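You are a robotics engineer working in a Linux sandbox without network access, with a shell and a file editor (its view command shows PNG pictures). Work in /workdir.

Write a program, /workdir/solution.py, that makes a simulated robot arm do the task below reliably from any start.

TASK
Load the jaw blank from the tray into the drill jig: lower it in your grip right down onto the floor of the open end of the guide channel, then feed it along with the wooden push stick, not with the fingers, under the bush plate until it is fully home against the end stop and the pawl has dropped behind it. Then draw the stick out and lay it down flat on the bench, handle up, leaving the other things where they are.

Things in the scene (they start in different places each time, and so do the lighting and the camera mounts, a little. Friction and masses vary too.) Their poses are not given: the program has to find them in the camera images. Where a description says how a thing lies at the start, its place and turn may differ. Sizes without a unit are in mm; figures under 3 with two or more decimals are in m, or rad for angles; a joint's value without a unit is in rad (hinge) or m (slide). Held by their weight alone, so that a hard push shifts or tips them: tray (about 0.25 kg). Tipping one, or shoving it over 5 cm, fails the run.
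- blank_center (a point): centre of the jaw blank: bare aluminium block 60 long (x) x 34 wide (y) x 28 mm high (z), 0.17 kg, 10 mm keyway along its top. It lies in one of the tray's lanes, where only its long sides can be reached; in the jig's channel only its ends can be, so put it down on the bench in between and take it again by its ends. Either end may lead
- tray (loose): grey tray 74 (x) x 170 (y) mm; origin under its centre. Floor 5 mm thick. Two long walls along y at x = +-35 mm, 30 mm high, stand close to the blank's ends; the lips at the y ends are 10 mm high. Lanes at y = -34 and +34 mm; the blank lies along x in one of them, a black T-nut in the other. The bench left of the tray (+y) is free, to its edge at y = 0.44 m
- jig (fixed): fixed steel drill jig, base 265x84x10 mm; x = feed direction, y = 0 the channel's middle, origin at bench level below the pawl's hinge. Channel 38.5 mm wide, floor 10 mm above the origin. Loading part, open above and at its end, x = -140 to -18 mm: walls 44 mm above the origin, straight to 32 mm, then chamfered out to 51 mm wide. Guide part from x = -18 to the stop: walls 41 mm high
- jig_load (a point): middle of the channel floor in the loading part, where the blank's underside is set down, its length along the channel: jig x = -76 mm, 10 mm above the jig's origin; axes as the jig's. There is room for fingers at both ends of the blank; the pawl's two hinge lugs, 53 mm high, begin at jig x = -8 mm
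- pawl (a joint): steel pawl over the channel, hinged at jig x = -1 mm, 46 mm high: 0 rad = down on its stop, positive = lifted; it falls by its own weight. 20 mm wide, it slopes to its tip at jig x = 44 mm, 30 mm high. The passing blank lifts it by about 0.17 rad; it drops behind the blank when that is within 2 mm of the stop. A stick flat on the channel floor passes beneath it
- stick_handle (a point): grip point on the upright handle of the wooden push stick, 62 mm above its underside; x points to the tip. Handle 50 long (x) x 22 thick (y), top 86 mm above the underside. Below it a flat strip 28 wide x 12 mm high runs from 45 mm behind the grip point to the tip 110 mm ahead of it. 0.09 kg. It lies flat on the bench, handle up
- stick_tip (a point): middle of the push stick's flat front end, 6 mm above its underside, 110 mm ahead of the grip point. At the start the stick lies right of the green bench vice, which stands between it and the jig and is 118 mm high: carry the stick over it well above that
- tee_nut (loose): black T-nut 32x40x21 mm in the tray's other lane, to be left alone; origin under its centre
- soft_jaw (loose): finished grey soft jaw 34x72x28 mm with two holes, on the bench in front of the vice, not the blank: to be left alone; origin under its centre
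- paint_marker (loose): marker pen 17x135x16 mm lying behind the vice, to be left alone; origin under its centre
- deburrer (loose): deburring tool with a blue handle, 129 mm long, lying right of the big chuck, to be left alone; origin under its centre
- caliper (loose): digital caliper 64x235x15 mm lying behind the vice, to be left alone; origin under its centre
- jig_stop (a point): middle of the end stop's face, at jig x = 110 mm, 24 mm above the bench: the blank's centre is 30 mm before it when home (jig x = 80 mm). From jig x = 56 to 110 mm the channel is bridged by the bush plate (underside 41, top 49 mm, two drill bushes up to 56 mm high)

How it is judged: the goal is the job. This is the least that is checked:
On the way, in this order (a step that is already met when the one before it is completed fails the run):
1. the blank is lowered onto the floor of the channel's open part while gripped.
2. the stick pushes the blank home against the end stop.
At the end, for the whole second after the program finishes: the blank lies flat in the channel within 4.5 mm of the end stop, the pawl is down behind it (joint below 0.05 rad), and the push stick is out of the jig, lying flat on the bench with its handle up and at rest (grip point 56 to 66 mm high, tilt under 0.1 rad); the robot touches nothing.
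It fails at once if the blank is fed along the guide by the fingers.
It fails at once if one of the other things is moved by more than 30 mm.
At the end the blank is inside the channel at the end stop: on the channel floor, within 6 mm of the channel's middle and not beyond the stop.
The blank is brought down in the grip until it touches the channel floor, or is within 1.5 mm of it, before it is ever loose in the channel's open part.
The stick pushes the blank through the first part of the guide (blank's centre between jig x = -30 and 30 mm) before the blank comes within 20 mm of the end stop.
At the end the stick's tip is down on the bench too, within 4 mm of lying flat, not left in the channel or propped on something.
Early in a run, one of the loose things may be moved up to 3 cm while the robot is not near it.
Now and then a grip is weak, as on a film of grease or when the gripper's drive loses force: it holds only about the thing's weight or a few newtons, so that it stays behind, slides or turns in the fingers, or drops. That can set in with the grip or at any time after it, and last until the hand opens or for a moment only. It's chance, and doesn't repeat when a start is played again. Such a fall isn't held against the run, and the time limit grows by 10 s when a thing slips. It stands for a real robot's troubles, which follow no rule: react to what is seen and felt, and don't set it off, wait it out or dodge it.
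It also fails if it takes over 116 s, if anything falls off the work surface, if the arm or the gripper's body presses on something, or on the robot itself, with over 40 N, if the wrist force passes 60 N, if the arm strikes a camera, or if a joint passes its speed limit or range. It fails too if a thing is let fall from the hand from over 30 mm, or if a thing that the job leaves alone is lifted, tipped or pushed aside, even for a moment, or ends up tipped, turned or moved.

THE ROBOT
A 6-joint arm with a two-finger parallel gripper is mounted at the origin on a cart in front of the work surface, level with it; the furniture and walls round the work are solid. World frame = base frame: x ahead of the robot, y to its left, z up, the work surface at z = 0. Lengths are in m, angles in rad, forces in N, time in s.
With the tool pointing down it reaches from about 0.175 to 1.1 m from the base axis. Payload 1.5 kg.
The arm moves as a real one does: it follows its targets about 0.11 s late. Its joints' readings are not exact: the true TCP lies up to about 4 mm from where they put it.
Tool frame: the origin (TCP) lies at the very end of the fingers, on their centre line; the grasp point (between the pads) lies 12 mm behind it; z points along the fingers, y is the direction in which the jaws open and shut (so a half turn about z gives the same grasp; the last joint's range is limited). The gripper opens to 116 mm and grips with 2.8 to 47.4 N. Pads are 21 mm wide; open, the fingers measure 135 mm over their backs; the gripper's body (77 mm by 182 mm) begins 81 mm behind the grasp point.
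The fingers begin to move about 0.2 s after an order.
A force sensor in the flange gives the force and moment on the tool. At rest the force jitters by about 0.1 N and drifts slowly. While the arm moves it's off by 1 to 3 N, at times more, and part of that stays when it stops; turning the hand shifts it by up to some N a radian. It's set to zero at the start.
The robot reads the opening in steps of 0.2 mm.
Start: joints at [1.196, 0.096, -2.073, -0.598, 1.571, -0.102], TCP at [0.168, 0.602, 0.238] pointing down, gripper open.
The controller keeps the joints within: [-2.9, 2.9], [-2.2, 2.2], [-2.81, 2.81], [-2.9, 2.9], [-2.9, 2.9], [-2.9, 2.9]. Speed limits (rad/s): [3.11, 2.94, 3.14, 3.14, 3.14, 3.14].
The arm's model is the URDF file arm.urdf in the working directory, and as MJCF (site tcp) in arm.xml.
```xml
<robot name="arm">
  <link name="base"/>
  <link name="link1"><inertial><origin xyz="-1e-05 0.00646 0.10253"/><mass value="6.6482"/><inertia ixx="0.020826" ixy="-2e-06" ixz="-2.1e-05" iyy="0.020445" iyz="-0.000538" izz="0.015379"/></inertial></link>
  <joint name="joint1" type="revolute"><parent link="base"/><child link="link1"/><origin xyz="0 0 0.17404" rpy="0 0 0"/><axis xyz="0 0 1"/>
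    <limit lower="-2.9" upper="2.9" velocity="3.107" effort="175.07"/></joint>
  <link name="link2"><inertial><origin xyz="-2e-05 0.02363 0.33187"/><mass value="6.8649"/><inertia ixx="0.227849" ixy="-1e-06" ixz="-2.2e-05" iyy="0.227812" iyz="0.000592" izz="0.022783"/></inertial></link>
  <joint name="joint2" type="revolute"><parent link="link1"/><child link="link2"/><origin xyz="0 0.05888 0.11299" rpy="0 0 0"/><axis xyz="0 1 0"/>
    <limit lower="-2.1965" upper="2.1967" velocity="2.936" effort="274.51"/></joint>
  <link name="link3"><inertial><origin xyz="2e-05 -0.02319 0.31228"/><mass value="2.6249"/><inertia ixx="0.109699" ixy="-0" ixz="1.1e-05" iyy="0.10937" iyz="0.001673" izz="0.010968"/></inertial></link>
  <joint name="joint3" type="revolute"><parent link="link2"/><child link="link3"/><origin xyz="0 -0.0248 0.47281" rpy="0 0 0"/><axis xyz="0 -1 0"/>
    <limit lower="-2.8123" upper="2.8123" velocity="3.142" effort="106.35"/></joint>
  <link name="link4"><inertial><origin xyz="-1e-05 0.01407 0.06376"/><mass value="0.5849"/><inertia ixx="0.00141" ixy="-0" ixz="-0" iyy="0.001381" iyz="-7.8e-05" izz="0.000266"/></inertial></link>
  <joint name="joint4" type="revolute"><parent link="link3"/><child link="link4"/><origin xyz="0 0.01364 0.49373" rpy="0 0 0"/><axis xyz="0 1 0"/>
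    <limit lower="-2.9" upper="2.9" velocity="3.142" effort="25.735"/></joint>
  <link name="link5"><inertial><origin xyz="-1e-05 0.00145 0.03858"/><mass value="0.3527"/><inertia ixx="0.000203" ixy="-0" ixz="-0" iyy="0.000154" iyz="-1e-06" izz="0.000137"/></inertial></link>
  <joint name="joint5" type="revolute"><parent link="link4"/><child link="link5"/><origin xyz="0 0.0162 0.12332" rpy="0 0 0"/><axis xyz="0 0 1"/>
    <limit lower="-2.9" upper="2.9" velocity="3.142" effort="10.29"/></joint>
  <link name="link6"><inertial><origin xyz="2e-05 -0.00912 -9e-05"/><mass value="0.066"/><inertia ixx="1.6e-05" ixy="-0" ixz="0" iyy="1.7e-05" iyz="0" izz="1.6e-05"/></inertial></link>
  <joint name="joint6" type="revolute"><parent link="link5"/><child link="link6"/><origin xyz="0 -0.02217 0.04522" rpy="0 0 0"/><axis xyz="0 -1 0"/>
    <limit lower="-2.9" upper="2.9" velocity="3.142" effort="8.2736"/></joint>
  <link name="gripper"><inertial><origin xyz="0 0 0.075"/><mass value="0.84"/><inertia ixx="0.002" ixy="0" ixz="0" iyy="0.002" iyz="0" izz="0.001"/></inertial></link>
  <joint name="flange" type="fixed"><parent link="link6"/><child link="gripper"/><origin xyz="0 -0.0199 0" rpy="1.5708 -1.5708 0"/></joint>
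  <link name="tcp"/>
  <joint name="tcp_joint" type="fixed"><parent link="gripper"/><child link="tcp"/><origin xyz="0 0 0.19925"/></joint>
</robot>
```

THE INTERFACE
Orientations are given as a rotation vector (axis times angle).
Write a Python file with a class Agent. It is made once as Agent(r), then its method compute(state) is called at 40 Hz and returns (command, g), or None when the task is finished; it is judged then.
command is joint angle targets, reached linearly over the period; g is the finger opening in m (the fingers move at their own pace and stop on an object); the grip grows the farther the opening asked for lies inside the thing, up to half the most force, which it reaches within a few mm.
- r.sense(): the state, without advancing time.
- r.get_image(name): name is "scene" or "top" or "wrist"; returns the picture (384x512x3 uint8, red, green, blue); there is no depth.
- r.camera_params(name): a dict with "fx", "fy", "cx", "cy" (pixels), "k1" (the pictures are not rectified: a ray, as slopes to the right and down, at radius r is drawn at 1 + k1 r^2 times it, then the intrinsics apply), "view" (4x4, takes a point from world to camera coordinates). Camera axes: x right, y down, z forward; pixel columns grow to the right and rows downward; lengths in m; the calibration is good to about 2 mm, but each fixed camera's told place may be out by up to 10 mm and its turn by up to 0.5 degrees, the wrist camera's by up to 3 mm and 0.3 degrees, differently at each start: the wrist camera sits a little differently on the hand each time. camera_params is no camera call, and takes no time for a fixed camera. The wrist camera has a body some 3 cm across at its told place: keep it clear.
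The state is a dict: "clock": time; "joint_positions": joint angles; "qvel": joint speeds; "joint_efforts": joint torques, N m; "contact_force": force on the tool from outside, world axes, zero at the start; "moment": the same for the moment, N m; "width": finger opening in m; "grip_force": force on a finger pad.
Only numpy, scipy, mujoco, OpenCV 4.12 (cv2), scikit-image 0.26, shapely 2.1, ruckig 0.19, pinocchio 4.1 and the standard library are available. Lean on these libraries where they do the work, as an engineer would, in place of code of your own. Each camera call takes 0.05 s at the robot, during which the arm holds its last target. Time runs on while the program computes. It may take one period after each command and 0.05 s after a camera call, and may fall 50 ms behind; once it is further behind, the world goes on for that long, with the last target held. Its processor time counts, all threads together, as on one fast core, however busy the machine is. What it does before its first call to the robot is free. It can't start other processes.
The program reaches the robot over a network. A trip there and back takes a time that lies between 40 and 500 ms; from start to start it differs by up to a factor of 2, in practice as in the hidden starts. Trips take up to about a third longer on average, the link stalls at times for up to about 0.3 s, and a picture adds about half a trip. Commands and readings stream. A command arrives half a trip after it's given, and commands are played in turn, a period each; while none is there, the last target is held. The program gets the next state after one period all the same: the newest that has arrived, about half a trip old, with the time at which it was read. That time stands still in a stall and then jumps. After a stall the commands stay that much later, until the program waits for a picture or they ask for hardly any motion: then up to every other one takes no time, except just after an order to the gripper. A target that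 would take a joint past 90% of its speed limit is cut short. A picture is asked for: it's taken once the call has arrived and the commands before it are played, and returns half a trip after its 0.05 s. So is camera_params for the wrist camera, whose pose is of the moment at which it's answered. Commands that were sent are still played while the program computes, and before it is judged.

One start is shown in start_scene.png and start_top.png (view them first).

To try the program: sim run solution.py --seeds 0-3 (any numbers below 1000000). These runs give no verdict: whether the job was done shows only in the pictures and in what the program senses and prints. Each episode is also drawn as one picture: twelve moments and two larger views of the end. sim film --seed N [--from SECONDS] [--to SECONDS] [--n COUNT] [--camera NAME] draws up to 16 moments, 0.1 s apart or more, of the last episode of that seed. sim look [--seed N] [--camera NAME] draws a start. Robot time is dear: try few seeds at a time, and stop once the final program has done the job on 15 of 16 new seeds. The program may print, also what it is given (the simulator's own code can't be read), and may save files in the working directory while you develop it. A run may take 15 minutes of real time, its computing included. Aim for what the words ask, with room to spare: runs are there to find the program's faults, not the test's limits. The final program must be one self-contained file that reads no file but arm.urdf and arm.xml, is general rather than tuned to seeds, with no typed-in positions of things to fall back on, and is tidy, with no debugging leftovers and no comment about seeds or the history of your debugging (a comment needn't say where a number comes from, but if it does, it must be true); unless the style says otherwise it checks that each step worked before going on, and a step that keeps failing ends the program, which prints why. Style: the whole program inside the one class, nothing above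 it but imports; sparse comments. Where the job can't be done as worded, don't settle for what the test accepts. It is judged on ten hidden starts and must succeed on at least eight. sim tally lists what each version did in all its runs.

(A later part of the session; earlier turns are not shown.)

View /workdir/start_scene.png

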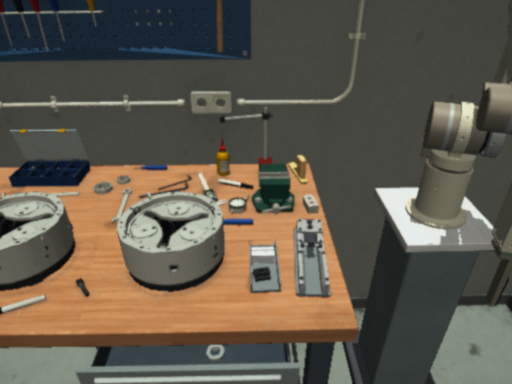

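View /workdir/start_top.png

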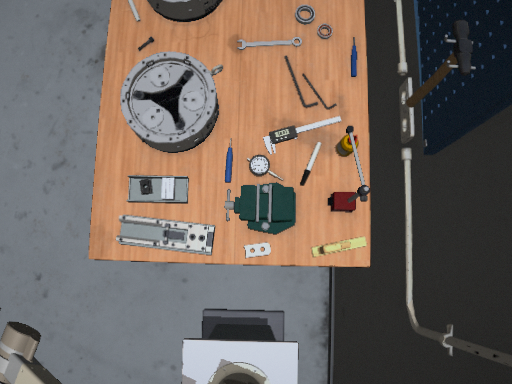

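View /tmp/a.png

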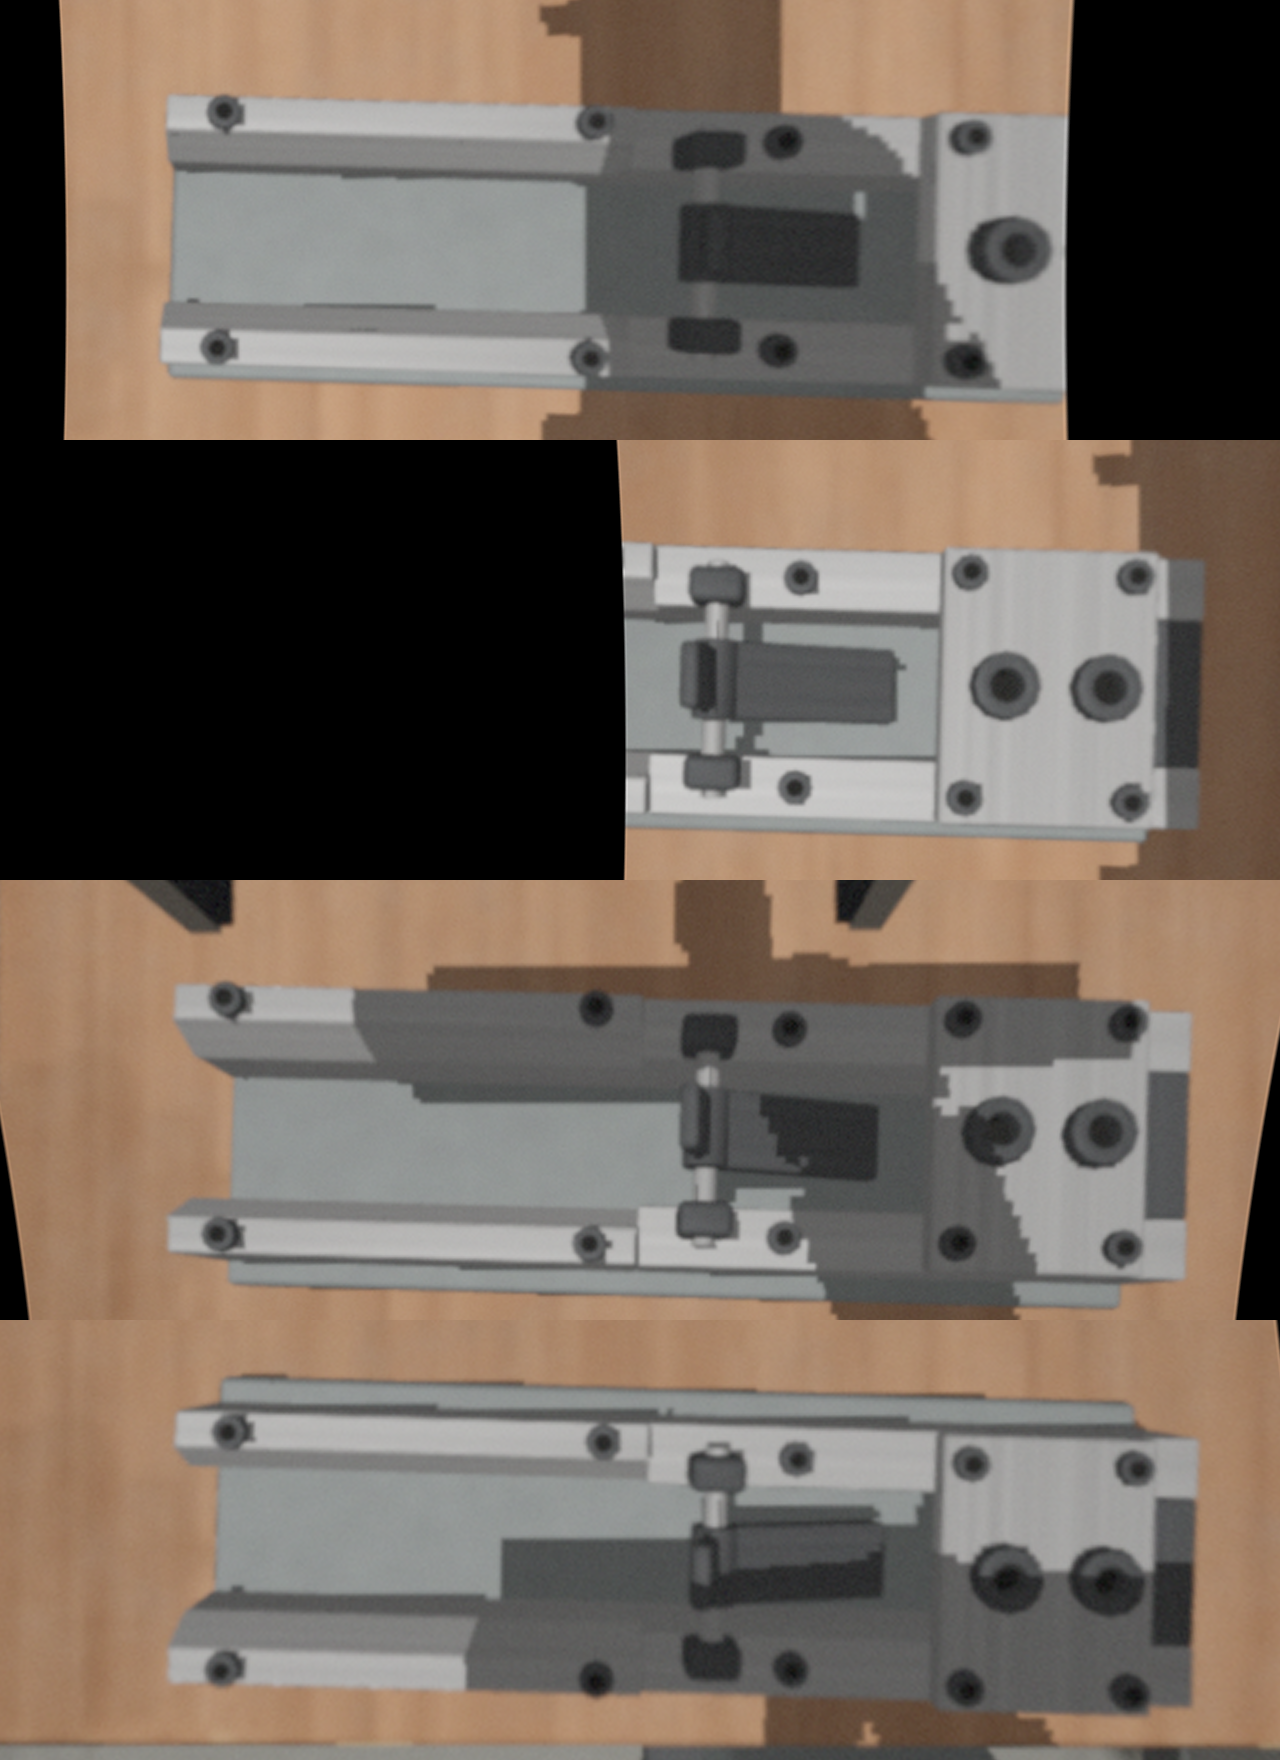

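```bash
cd /workdir; cat > dev/ba.py <<'E'
import sys;sys.path.insert(0,'dev')
from common import *
from scipy.optimize import least_squares
from scipy.spatial.transform import Rotation as Ro
ims,log=pickle.load(open('data/p1.pkl','rb'))
W=[i for i in ims if i['cam']=='wrist'][1:12]
L=np.array([[-124,29.5,47],[-30,29.5,47],[19,26.2,44],[61.5,28.2,52],[103,28.2,52],[70.5,0,56],[96,0,56]])*1e-3
def marks(L): return np.vstack([L[:5],L[:5]*[1,-1,1],L[5:]])
def T6(v):
    T=np.eye(4);T[:3,:3]=Ro.from_rotvec(v[3:6]).as_matrix();T[:3,3]=v[:3];return T
def cam(w,dv,df=0,dk=0):
    c=dict(w['par']);c['view']=T6(dv)@c['view'];c['fx']=c['fy']=c['fx']*(1+df);c['k1']+=dk;return c
def world(j,P): return P@Ro.from_euler('z',j[3]).as_matrix().T+j[:3]
j=np.array([0.4228,0.2225,0,-np.pi/2-0.026]);dv=np.zeros(6);df=dk=0
for it in range(3):
    obs=[]
    for k,w in enumerate(W):
        c=cam(w,dv,df,dk);g=np.log(w['im'].astype(np.float32).mean(2)+5)
        for i,P in enumerate(world(j,marks(L))):
            uv=proj(c,P)
            if not(10<uv[0]<500 and 10<uv[1]<374):continue
            r=.004 if i>=10 else .0021; res=.00025; h=.009+(.004 if i>=10 else 0)
            o=ortho(g,c,P[0]-h,P[0]+h,P[1]-h,P[1]+h,P[2],res)
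            n=int(r*1.75/res);yy,xx=np.mgrid[-n:n+1,-n:n+1]*res;rr=np.hypot(xx,yy)
            t=np.clip((rr-r)/.001,-.5,.5).astype(np.float32);mk=(rr<r*1.75).astype(np.float32)
            s=cv2.matchTemplate(o,t,cv2.TM_CCOEFF_NORMED,mask=mk);_,v,_,l=cv2.minMaxLoc(s)
            if v>.8: obs.append((k,i,proj(c,np.array([P[0]+h-(l[1]+n)*res,P[1]+h-(l[0]+n)*res,P[2]])),v))
    free=np.ones((7,3),bool);free[5:,1]=0;free[5:,2]=0;free[0,0]=0
    def un(x):
        LL=L.copy();LL[free]=x[12:];return x[:4],x[4:10],x[10],x[11],LL
    def f(x):
        j,dv,df,dk,LL=un(x);P=world(j,marks(LL));C=[cam(w,dv,df,dk) for w in W]
        return np.r_[np.concatenate([proj(C[k],P[i])-uv for k,i,uv,v in obs]),dv[:3]/.002*.3,dv[3:]/.004*.3,df/.005*.3,dk/.01*.3]
    s=least_squares(f,np.r_[j,dv,df,dk,L[free]],loss='soft_l1',f_scale=.4,x_scale=1e-3);j,dv,df,dk,L=un(s.x)
    print(len(obs),np.median(abs(s.fun)),np.percentile(abs(s.fun),90),j,dv*1e3,df,dk);print(L*1e3)
pickle.dump((j,dv,df,dk,L),open('data/ba.pkl','wb'))
for k in range(len(W)):
    r=np.array([s.fun[2*n:2*n+2] for n,o in enumerate(obs) if o[0]==k]);print(k,len(r),r.mean(0) if len(r) else '',r.std(0) if len(r) else '')
# ortho in jig frame with mm grid
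O=[]
for k,z in [(3,.044),(6,.044),(4,.049),(9,.049),(6,.030)]:
    c=cam(W[k],dv,df,dk);T=np.eye(4);T[:3,:3]=Ro.from_euler('z',j[3]+np.pi/2).as_matrix();T[:3,3]=j[:3];c['view']=c['view']@T
    o=ortho(W[k]['im'],c,-.042,.042,-.13,.15,z,.0002)[...,::-1].copy()
    for x in [-140,-18,-8,-1,44,56,110]: cv2.line(o,((x+150)*5,0),((x+150)*5,500),(0,0,255))
    for y in [-25.5,-19.25,0,19.25,25.5]: cv2.line(o,(0,int((42+y)*5)),(1500,int((42+y)*5)),(0,200,0))
    O.append(o)
cv2.imwrite('/tmp/a.png',np.vstack(O[:4]))
E
python dev/ba.py
```

View /tmp/a.png

```text
84 0.3348456901060075 1.6995576180450627 [ 0.424   0.2226 -0.0037 -1.5947] [ 1.0142  1.2114 -1.5109  0.1342 -0.8707  2.9237] -0.002086377334684215 0.010812383628687972
[[-124.       30.4395   46.1432]
 [ -28.4422   30.198    49.0531]
 [  21.3965   26.9506   46.3261]
 [  63.3346   27.9064   54.4463]
 [ 104.1819   27.9354   54.2649]
 [  72.7014    0.       56.    ]
 [  97.5959    0.       56.    ]]
83 0.36711760782009184 1.7167041417866193 [ 0.424   0.2226 -0.0037 -1.5954] [ 1.0938  1.2479 -1.5059  0.1682 -1.2108  2.5879] -0.002060665911325773 0.012273021333991614
[[-124.       30.4087   46.2279]
 [ -28.5124   30.1833   48.9665]
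 [  21.3478   26.9555   46.2891]
 [  63.2886   27.9391   54.301 ]
 [ 104.1733   27.8371   54.221 ]
 [  72.5455    0.       56.    ]
 [  97.4926    0.       56.    ]]
83 0.3522112110186413 1.6738580475689346 [ 0.424   0.2227 -0.0036 -1.5951] [ 1.1107  1.2599 -1.4951  0.2153 -1.2028  3.0319] -0.0014769123718078067 0.00961467186229988
[[-124.       30.4781   45.7714]
 [ -28.3759   30.1706   48.8985]
 [  21.491    26.9495   46.2133]
 [  63.4404   27.9576   54.1921]
 [ 104.2907   27.8099   54.1515]
 [  72.74      0.       56.    ]
 [  97.626     0.       56.    ]]
0 9 [0.1863 0.2565] [0.2258 0.2367]
1 4 [-0.276  -2.0577] [0.1712 1.4383]
2 7 [-0.2436 -0.553 ] [0.247  0.6342]
3 9 [ 0.185  -0.3507] [0.248  0.6843]
4 8 [-0.7814 -0.1046] [0.354  0.4653]
5 11 [-0.2504  1.1568] [0.2945 0.361 ]
6 10 [-0.1322 -0.3047] [0.267 0.396]
7 6 [0.3168 2.0904] [0.381 0.741]
8 7 [ 0.5986 -4.8678] [0.8527 0.565 ]
9 9 [ 0.5437 -0.1429] [0.3462 0.3252]
10 3 [0.2202 2.2026] [0.2163 0.8001]
```

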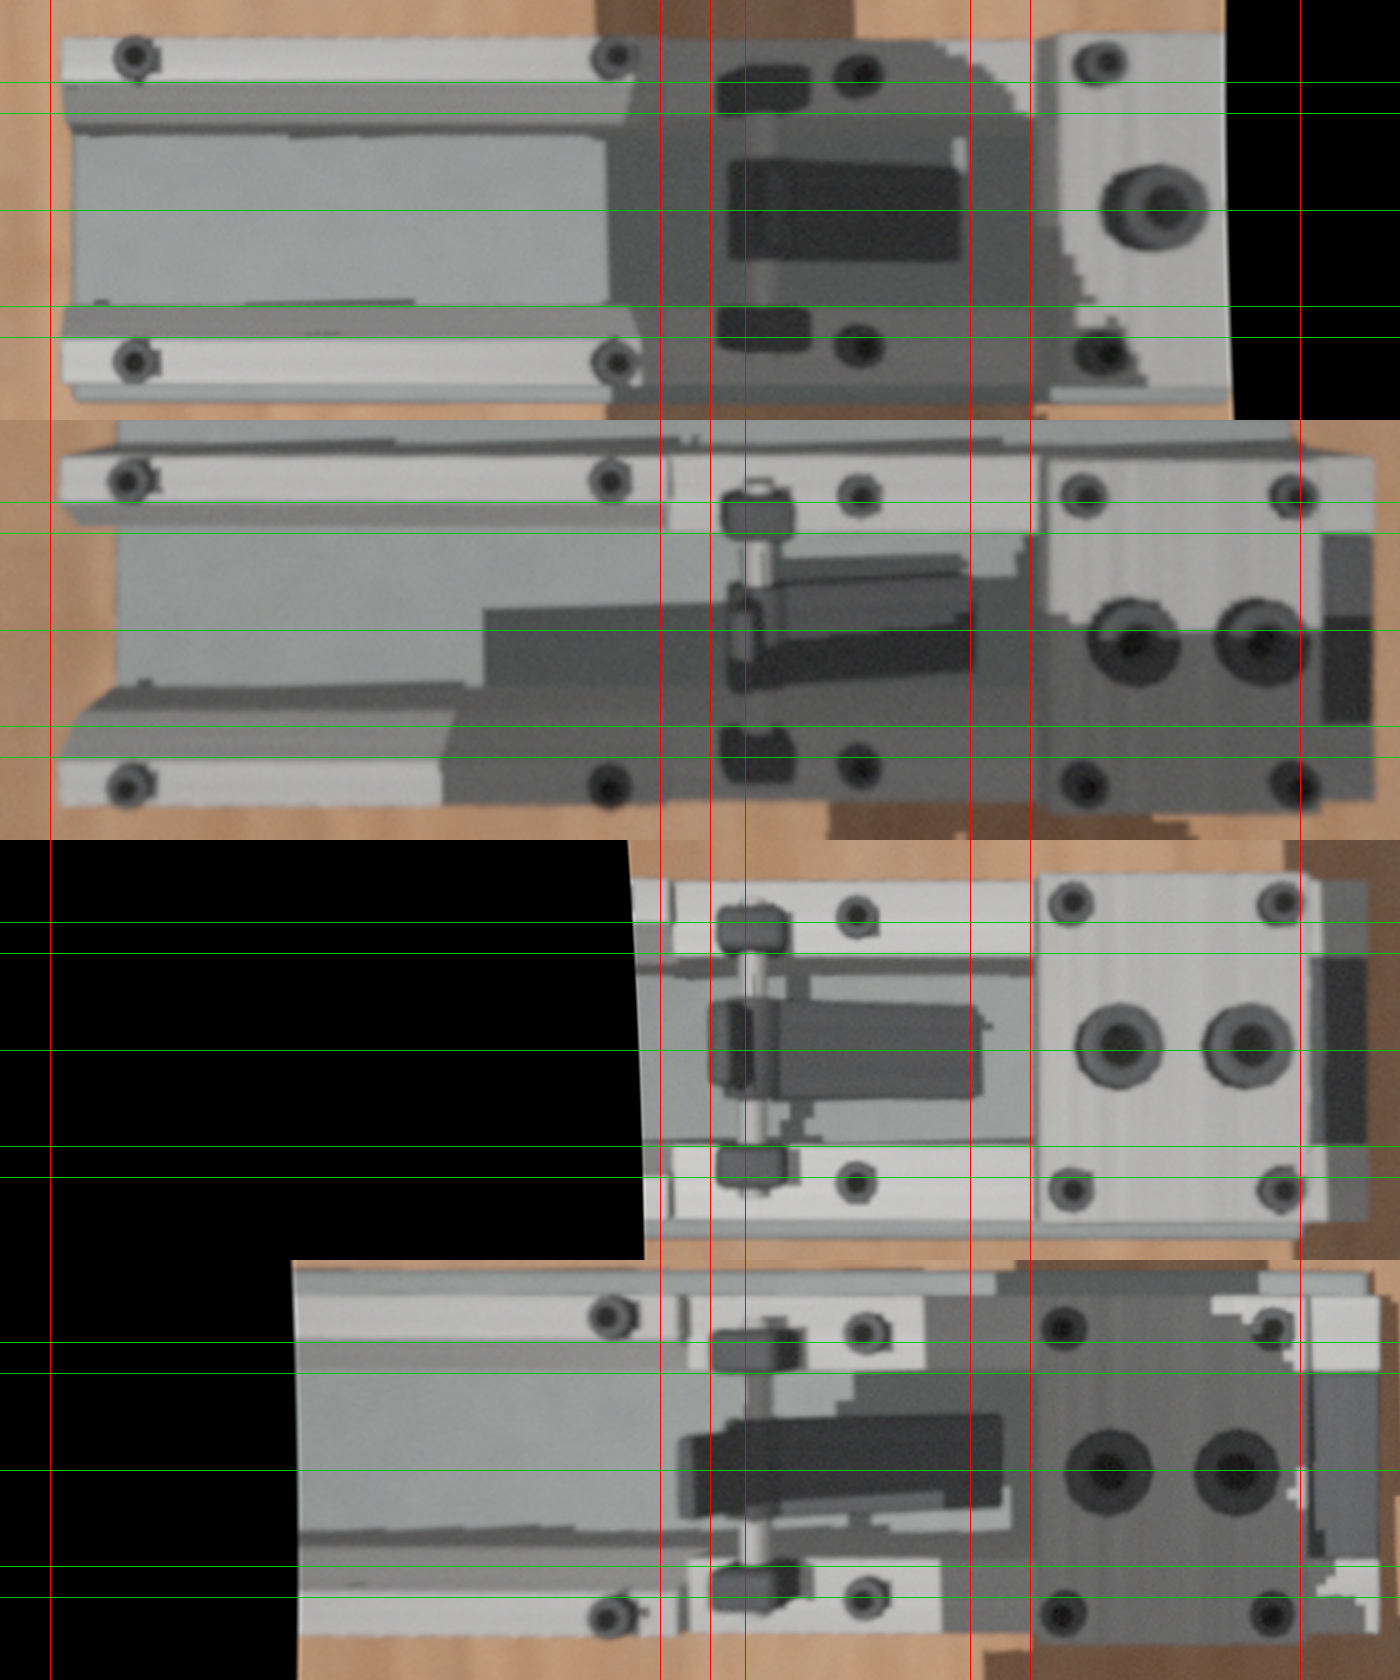

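```bash
cd /workdir; python - <<'E'
s=open('dev/ba.py').read()
s=s.replace("L=np.array([[-124,","""M=np.linalg.inv(fk(ims[2]['st2']['joint_positions']))@np.linalg.inv(ims[2]['par']['view'])
for w in W: w['par']=dict(w['par'],view=np.linalg.inv(fk(w['st']['joint_positions'])@M)); print(w['st']['qvel'])
L=np.array([[-126,""")
s=s.replace("0.4228,0.2225","0.4235,0.2205")
open('dev/ba.py','w').write(s)
E
python dev/ba.py
```

View /tmp/a.png

```text
[ 0.0012  0.0036  0.0002 -0.0005 -0.0007  0.0015]
[-0.0002 -0.004  -0.0087 -0.0039  0.0001  0.0006]
[ 0.0002  0.0031  0.0064  0.0061  0.0017 -0.0032]
[ 0.0015  0.0087  0.0026 -0.0063 -0.0002  0.0018]
[-0.0011 -0.0113  0.0027 -0.0005  0.0019  0.0004]
[ 0.0055  0.0022  0.0003  0.0034 -0.0015  0.0004]
[ 0.0014  0.0003 -0.0017  0.     -0.0003 -0.0018]
[-0.0018  0.0018  0.0083 -0.0031 -0.0008 -0.0004]
[ 0.0103  0.0017 -0.0158 -0.0006  0.0003 -0.0001]
[-0.0012 -0.0018  0.0038  0.005   0.0004  0.0008]
[-0.0137  0.0013 -0.0016  0.0026 -0.0014 -0.0001]
83 0.27464279793416324 0.9847046962379058 [ 0.424   0.2203 -0.0049 -1.596 ] [ 1.072   1.3436 -3.225  -0.7585 -1.3179  2.2802] -0.0029121657147836207 0.008859788019350164
[[-126.       30.2313   47.0126]
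 [ -30.7648   30.1258   48.984 ]
 [  19.0798   26.9971   46.2283]
 [  61.0019   27.9606   54.3254]
 [ 101.8321   27.8538   54.3967]
 [  70.3054    0.       56.    ]
 [  95.1724    0.       56.    ]]
83 0.30146720771719515 1.1490416371687684 [ 0.424   0.2202 -0.0049 -1.5962] [ 1.1632  1.4025 -3.3774 -0.6184 -1.6593  2.1686] -0.0021531120776310613 0.005607610798354254
[[-126.       30.2579   47.1304]
 [ -30.8704   30.1212   48.8385]
 [  19.0225   26.9657   46.0596]
 [  60.9047   27.9052   54.168 ]
 [ 101.752    27.9583   54.3147]
 [  70.2045    0.       56.    ]
 [  95.0283    0.       56.    ]]
83 0.294038788015186 1.0089554479093192 [ 0.424   0.2202 -0.0045 -1.596 ] [ 0.9666  1.3444 -3.1819 -0.4075 -1.0038  2.3228] -0.00300032617854649 0.007623111713258907
[[-126.       30.2325   47.046 ]
 [ -30.8245   30.1347   48.8951]
 [  19.0273   26.9984   46.0413]
 [  60.9257   27.9492   54.1448]
 [ 101.7888   27.9258   54.1828]
 [  70.0908    0.       56.    ]
 [  95.0316    0.       56.    ]]
0 9 [0.1769 0.2484] [0.2851 0.1665]
1 4 [-0.0439 -1.1507] [0.2291 0.7729]
2 7 [-0.2593 -0.3673] [0.2443 0.6368]
3 9 [ 0.1138 -0.2588] [0.2001 0.3912]
4 8 [-0.4872 -0.1984] [0.1859 0.319 ]
5 11 [-0.1944  0.7588] [0.2952 0.2178]
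6 10 [-0.1576 -0.1599] [0.2316 0.228 ]
7 6 [0.2701 1.3694] [0.4401 0.5047]
8 7 [ 0.3809 -3.0216] [0.4007 0.2561]
9 9 [ 0.1588 -0.0536] [0.1959 0.1745]
10 3 [0.6477 0.6797] [0.1894 0.4803]
```

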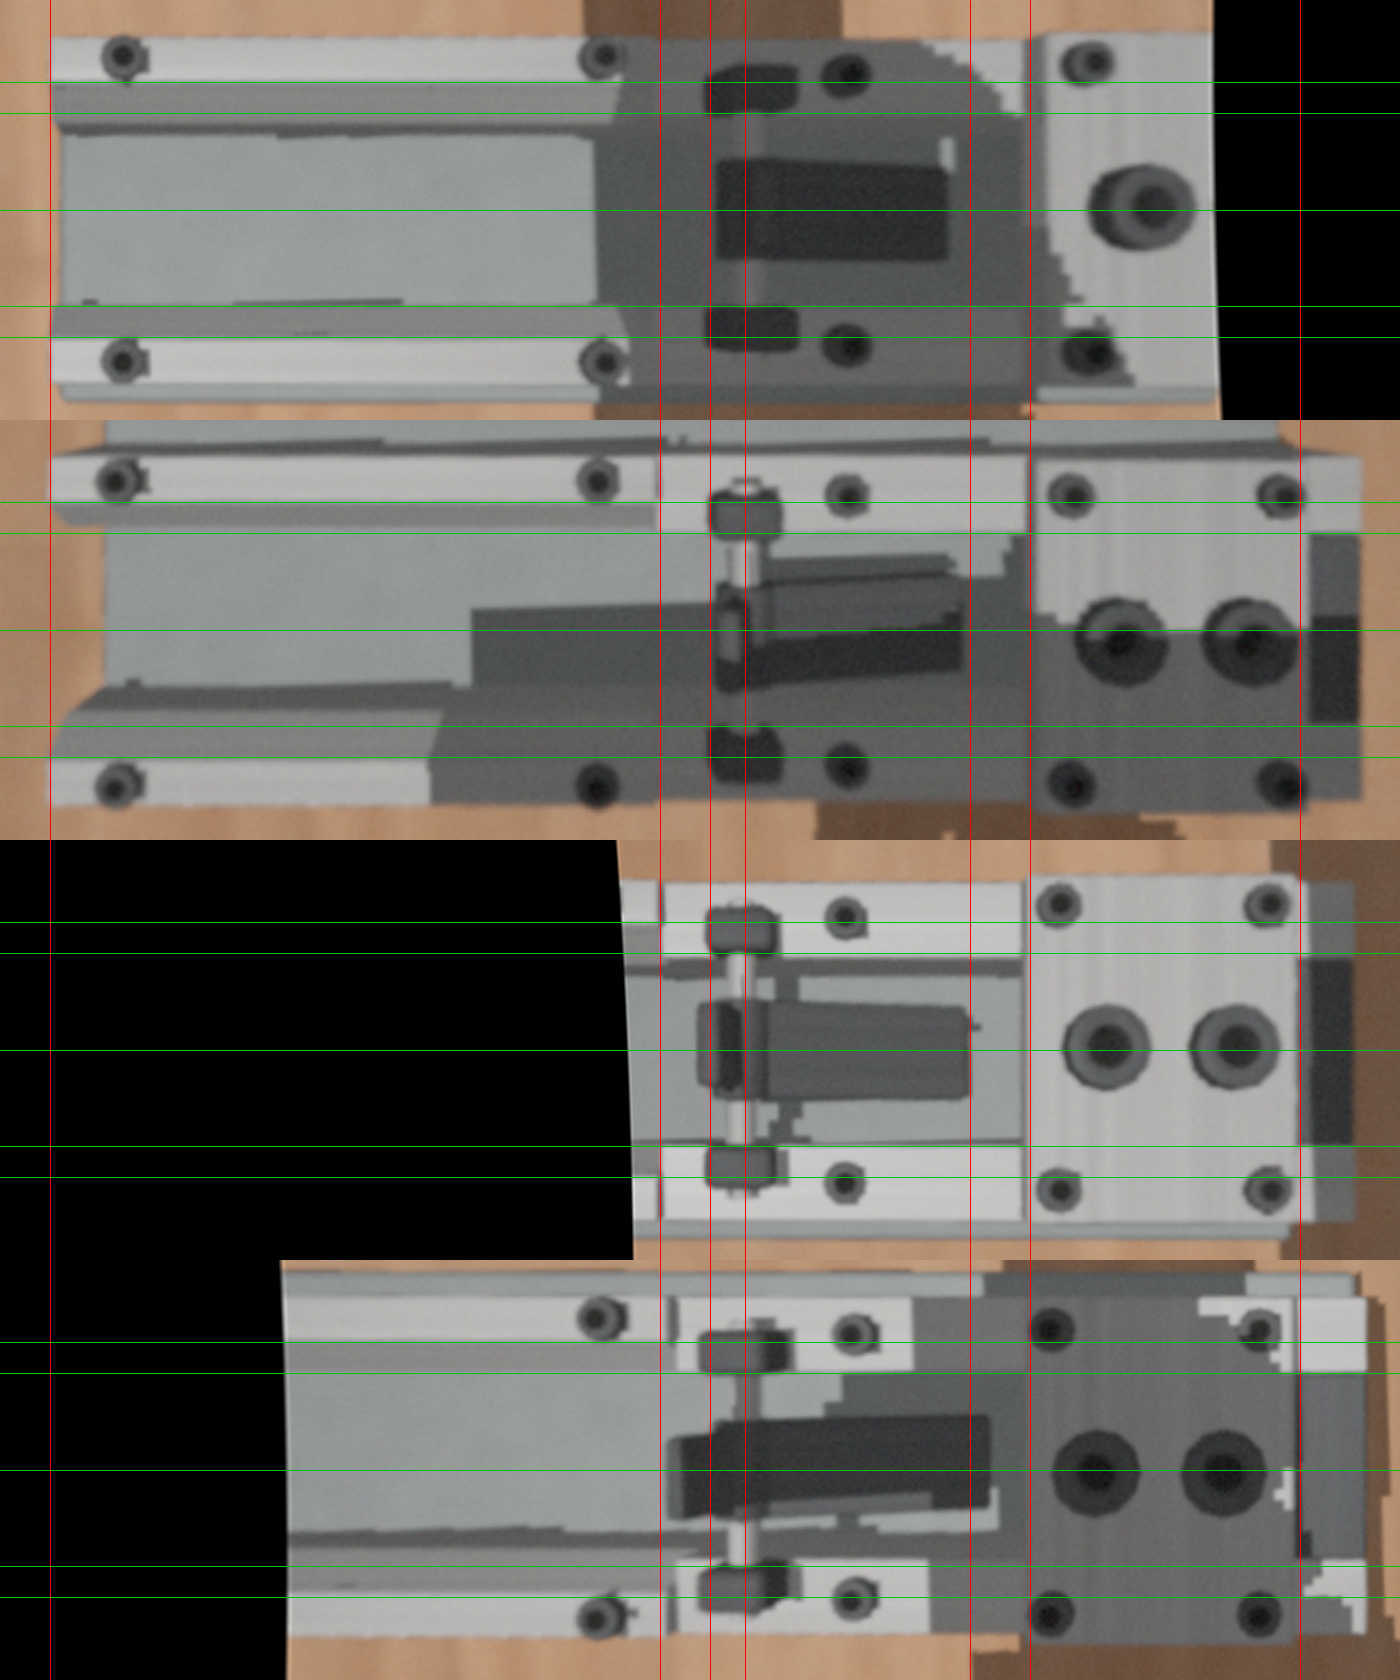

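```bash
cd /workdir; mkdir -p data/top; for s in $(seq 0 47); do f=$(sim look --seed $s --camera top | sed 's/picture: //'); mv $f data/top/$s.png; done; python -c "
import cv2,numpy as np
I=[cv2.imread(f'data/top/{i}.png') for i in range(8,48)]
C=[cv2.putText(a[120:290,65:395].copy(),str(i+8),(0,12),0,.5,(0,0,255)) for i,a in enumerate(I)]
cv2.imwrite('/tmp/a.png',np.vstack([np.hstack(C[i:i+5]) for i in range(0,40,5)]))
"
python -c "
import sys;sys.path.insert(0,'dev')
from common import *
ims,log=pickle.load(open('data/p1.pkl','rb'))
O=[]
for i in ims[:2]:
  im=cv2.resize(i['im'][...,::-1],None,fx=3,fy=3,interpolation=cv2.INTER_CUBIC)
  a=np.linspace(0,2*np.pi,80)
  for z,c in [(0,(0,0,255)),(.1,(0,255,0)),(.13,(255,0,0))]:
    cv2.polylines(im,[((proj(i['par'],np.c_[.82+.135*np.cos(a),.21+.135*np.sin(a),0*a+z])+.5)*3).astype(np.int32)],True,c)
  O.append(im[100:950,250:1100])
cv2.imwrite('/tmp/b.png',np.hstack(O))
"
```

View /tmp/a.png

View /tmp/b.png

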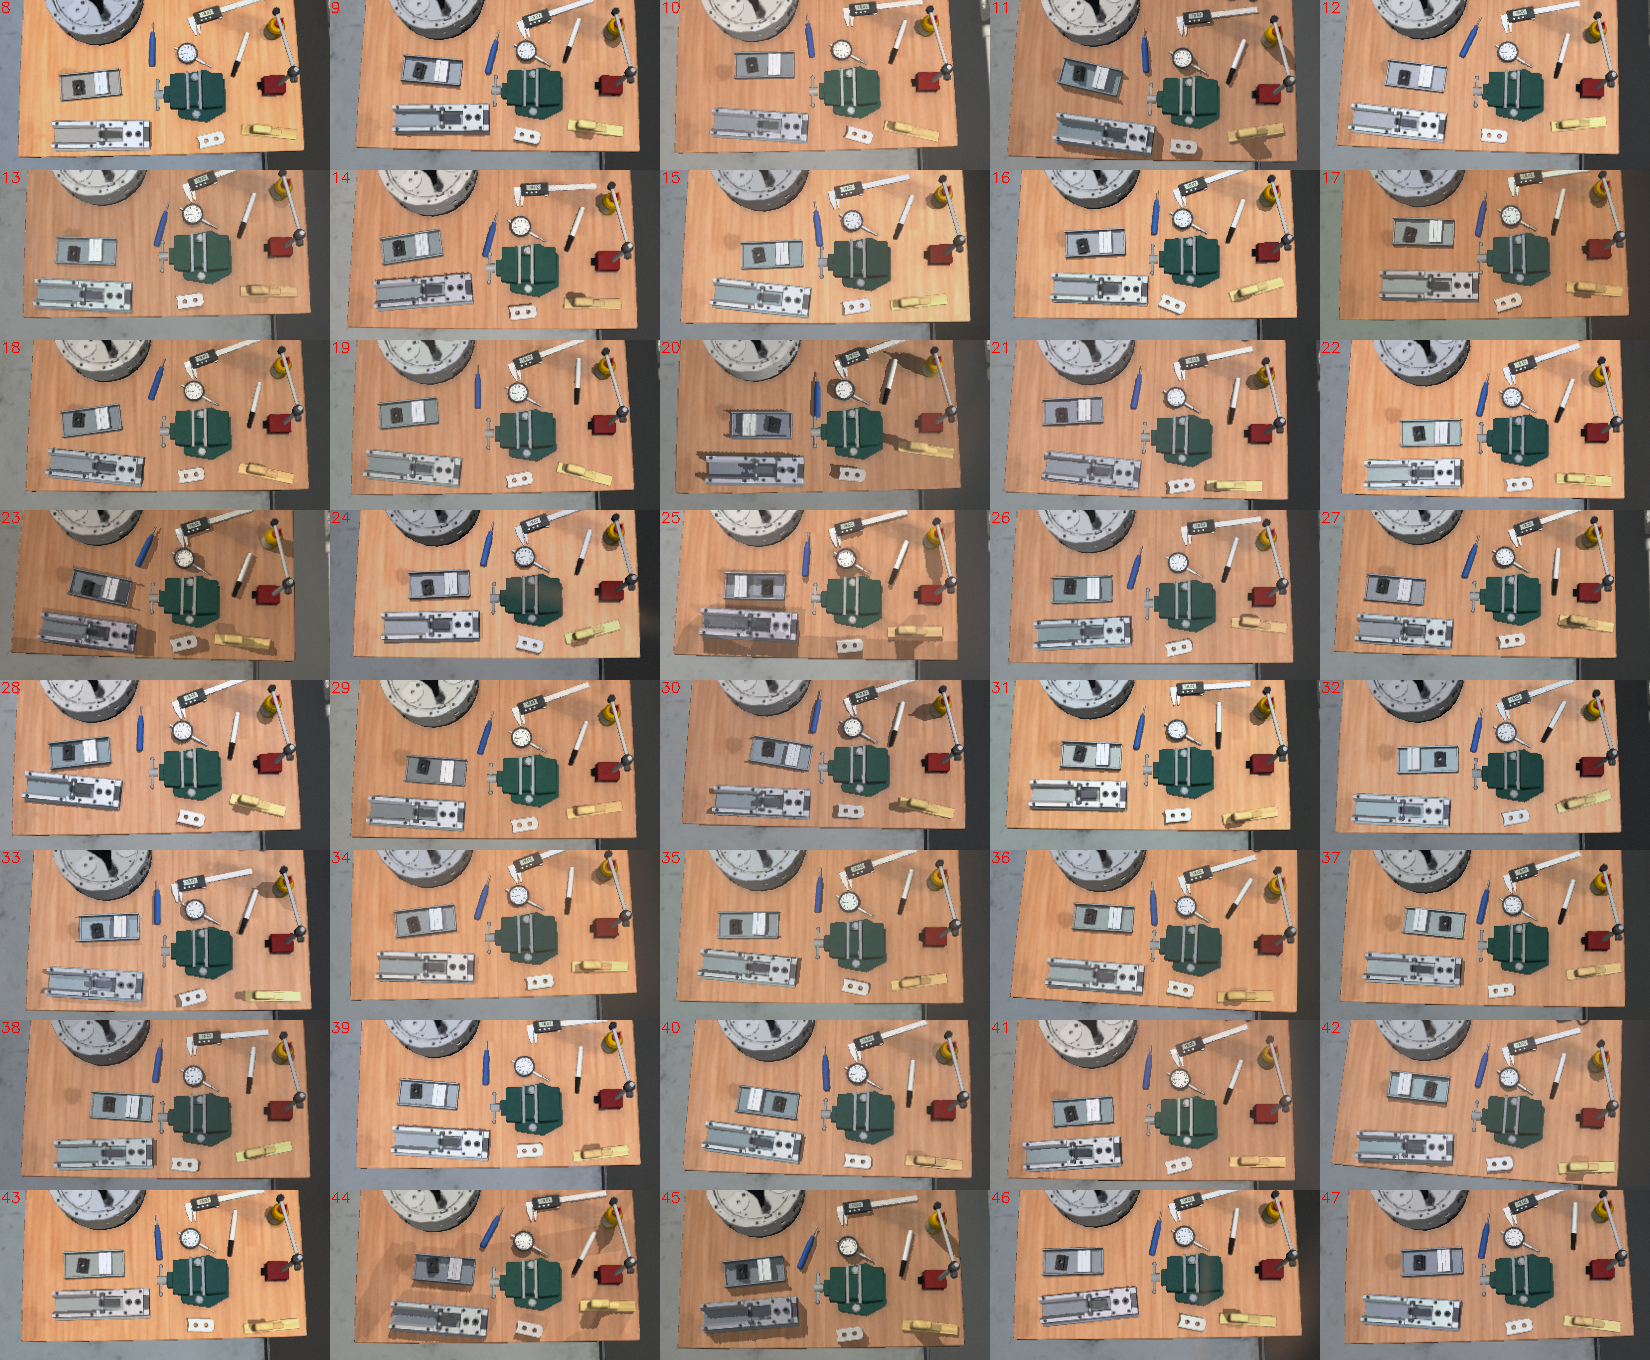

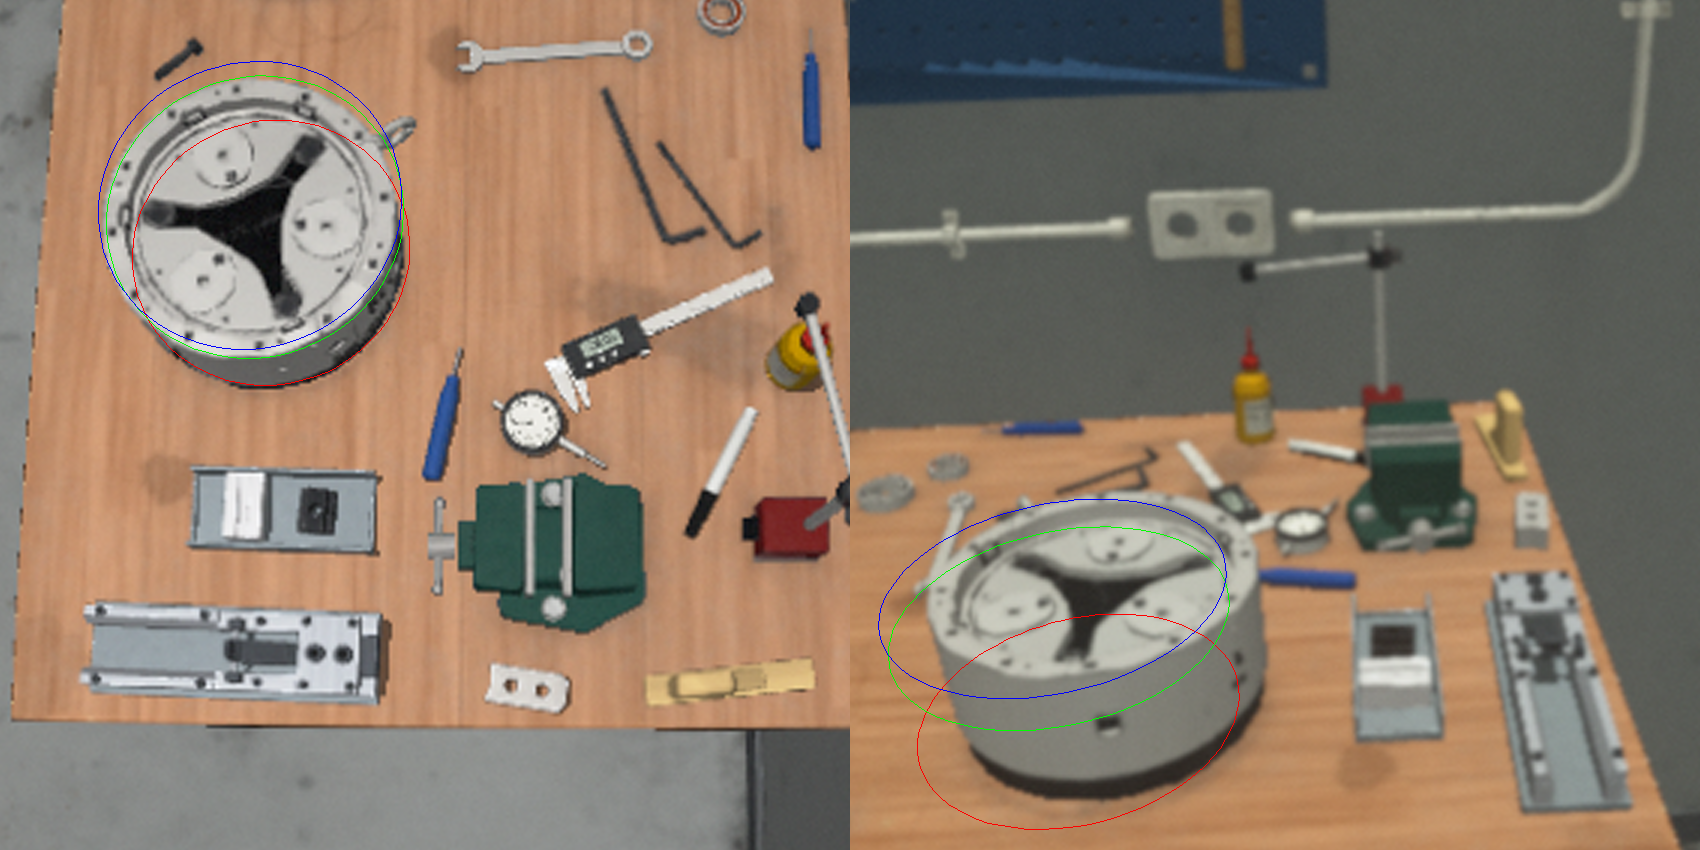

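```bash
cd /workdir; cat > dev/col.py <<'E'
import sys;sys.path.insert(0,'dev')
from common import *
def feats(im):
    L=np.log(cv2.GaussianBlur(im.astype(np.float32),(0,0),.7)+8)
    a=L[...,0]-L[...,1];b=L[...,1]-L[...,2]
    return a,b
rows=[]
for s in [0,4,8,11,17,20,22,23,24,30,33,38,44,39]:
    im=cv2.imread(f'data/top/{s}.png')[120:290,65:395,::-1];a,b=feats(im)
    w=(a+b>.35)&(a>.1);a0,b0=np.median(a[w]),np.median(b[w])
    st=(b-a>b0-a0+.12)&(b>.2)&(a>-.1);st[:100]=0
    print(s,round(a0,2),round(b0,2),np.percentile((b-a)[w],[10,90]),np.median(a[st]).round(2),np.median(b[st]).round(2),st.sum())
    f=lambda x:np.repeat(np.clip(x*255,0,255).astype(np.uint8)[...,None],3,2)
    rows.append(np.hstack([im[...,::-1],f(np.minimum((b-a-(b0-a0))/.25,np.minimum(b/b0*2-.5,(a+.25)/.15)))]))
cv2.imwrite('/tmp/a.png',np.vstack([np.hstack(rows[i:i+2]) for i in range(0,14,2)]))
ims,log=pickle.load(open('data/p1.pkl','rb'))
W=[i for i in ims if i['cam']=='wrist'];rows=[]
for k in [12,13,14]:
    im=W[k]['im'];a,b=feats(im);w=(a+b>.35)&(a>.1);a0,b0=np.median(a[w]),np.median(b[w]);print(a0,b0)
    rows.append(np.hstack([im[...,::-1],f(np.minimum((b-a-(b0-a0))/.25,np.minimum(b/b0*2-.5,(a+.25)/.15))),f(np.minimum(a/a0,b/b0))]))
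cv2.imwrite('/tmp/b.png',np.vstack(rows))
E
python dev/col.py
```

View /tmp/a.png

View /tmp/b.png

```text
0 0.28 0.25 [-0.042  -0.0185] 0.16 0.35 587
4 0.26 0.27 [-0.0243  0.0389] 0.03 0.37 617
8 0.27 0.33 [-0.0035  0.1023] 0.15 0.41 578
11 0.29 0.24 [-0.057 -0.034] 0.16 0.36 619
17 0.32 0.31 [-0.028  -0.0014] 0.2 0.41 613
20 0.28 0.25 [-0.043  -0.0178] 0.16 0.36 612
22 0.29 0.27 [-0.048   0.0207] 0.09 0.36 593
23 0.31 0.3 [-0.0328 -0.0034] 0.17 0.43 628
24 0.26 0.24 [-0.0581  0.0303] 0.07 0.34 592
30 0.27 0.22 [-0.0691 -0.0466] 0.15 0.36 630
33 0.26 0.21 [-0.0602 -0.0369] 0.04 0.3 573
38 0.28 0.25 [-0.0512 -0.0297] 0.09 0.36 634
44 0.31 0.27 [-0.0537 -0.0279] 0.17 0.42 634
39 0.28 0.26 [-0.0533 -0.0097] 0.13 0.34 590
0.21076488 0.21321106
0.21580076 0.22057557
0.22212124 0.22260118
```

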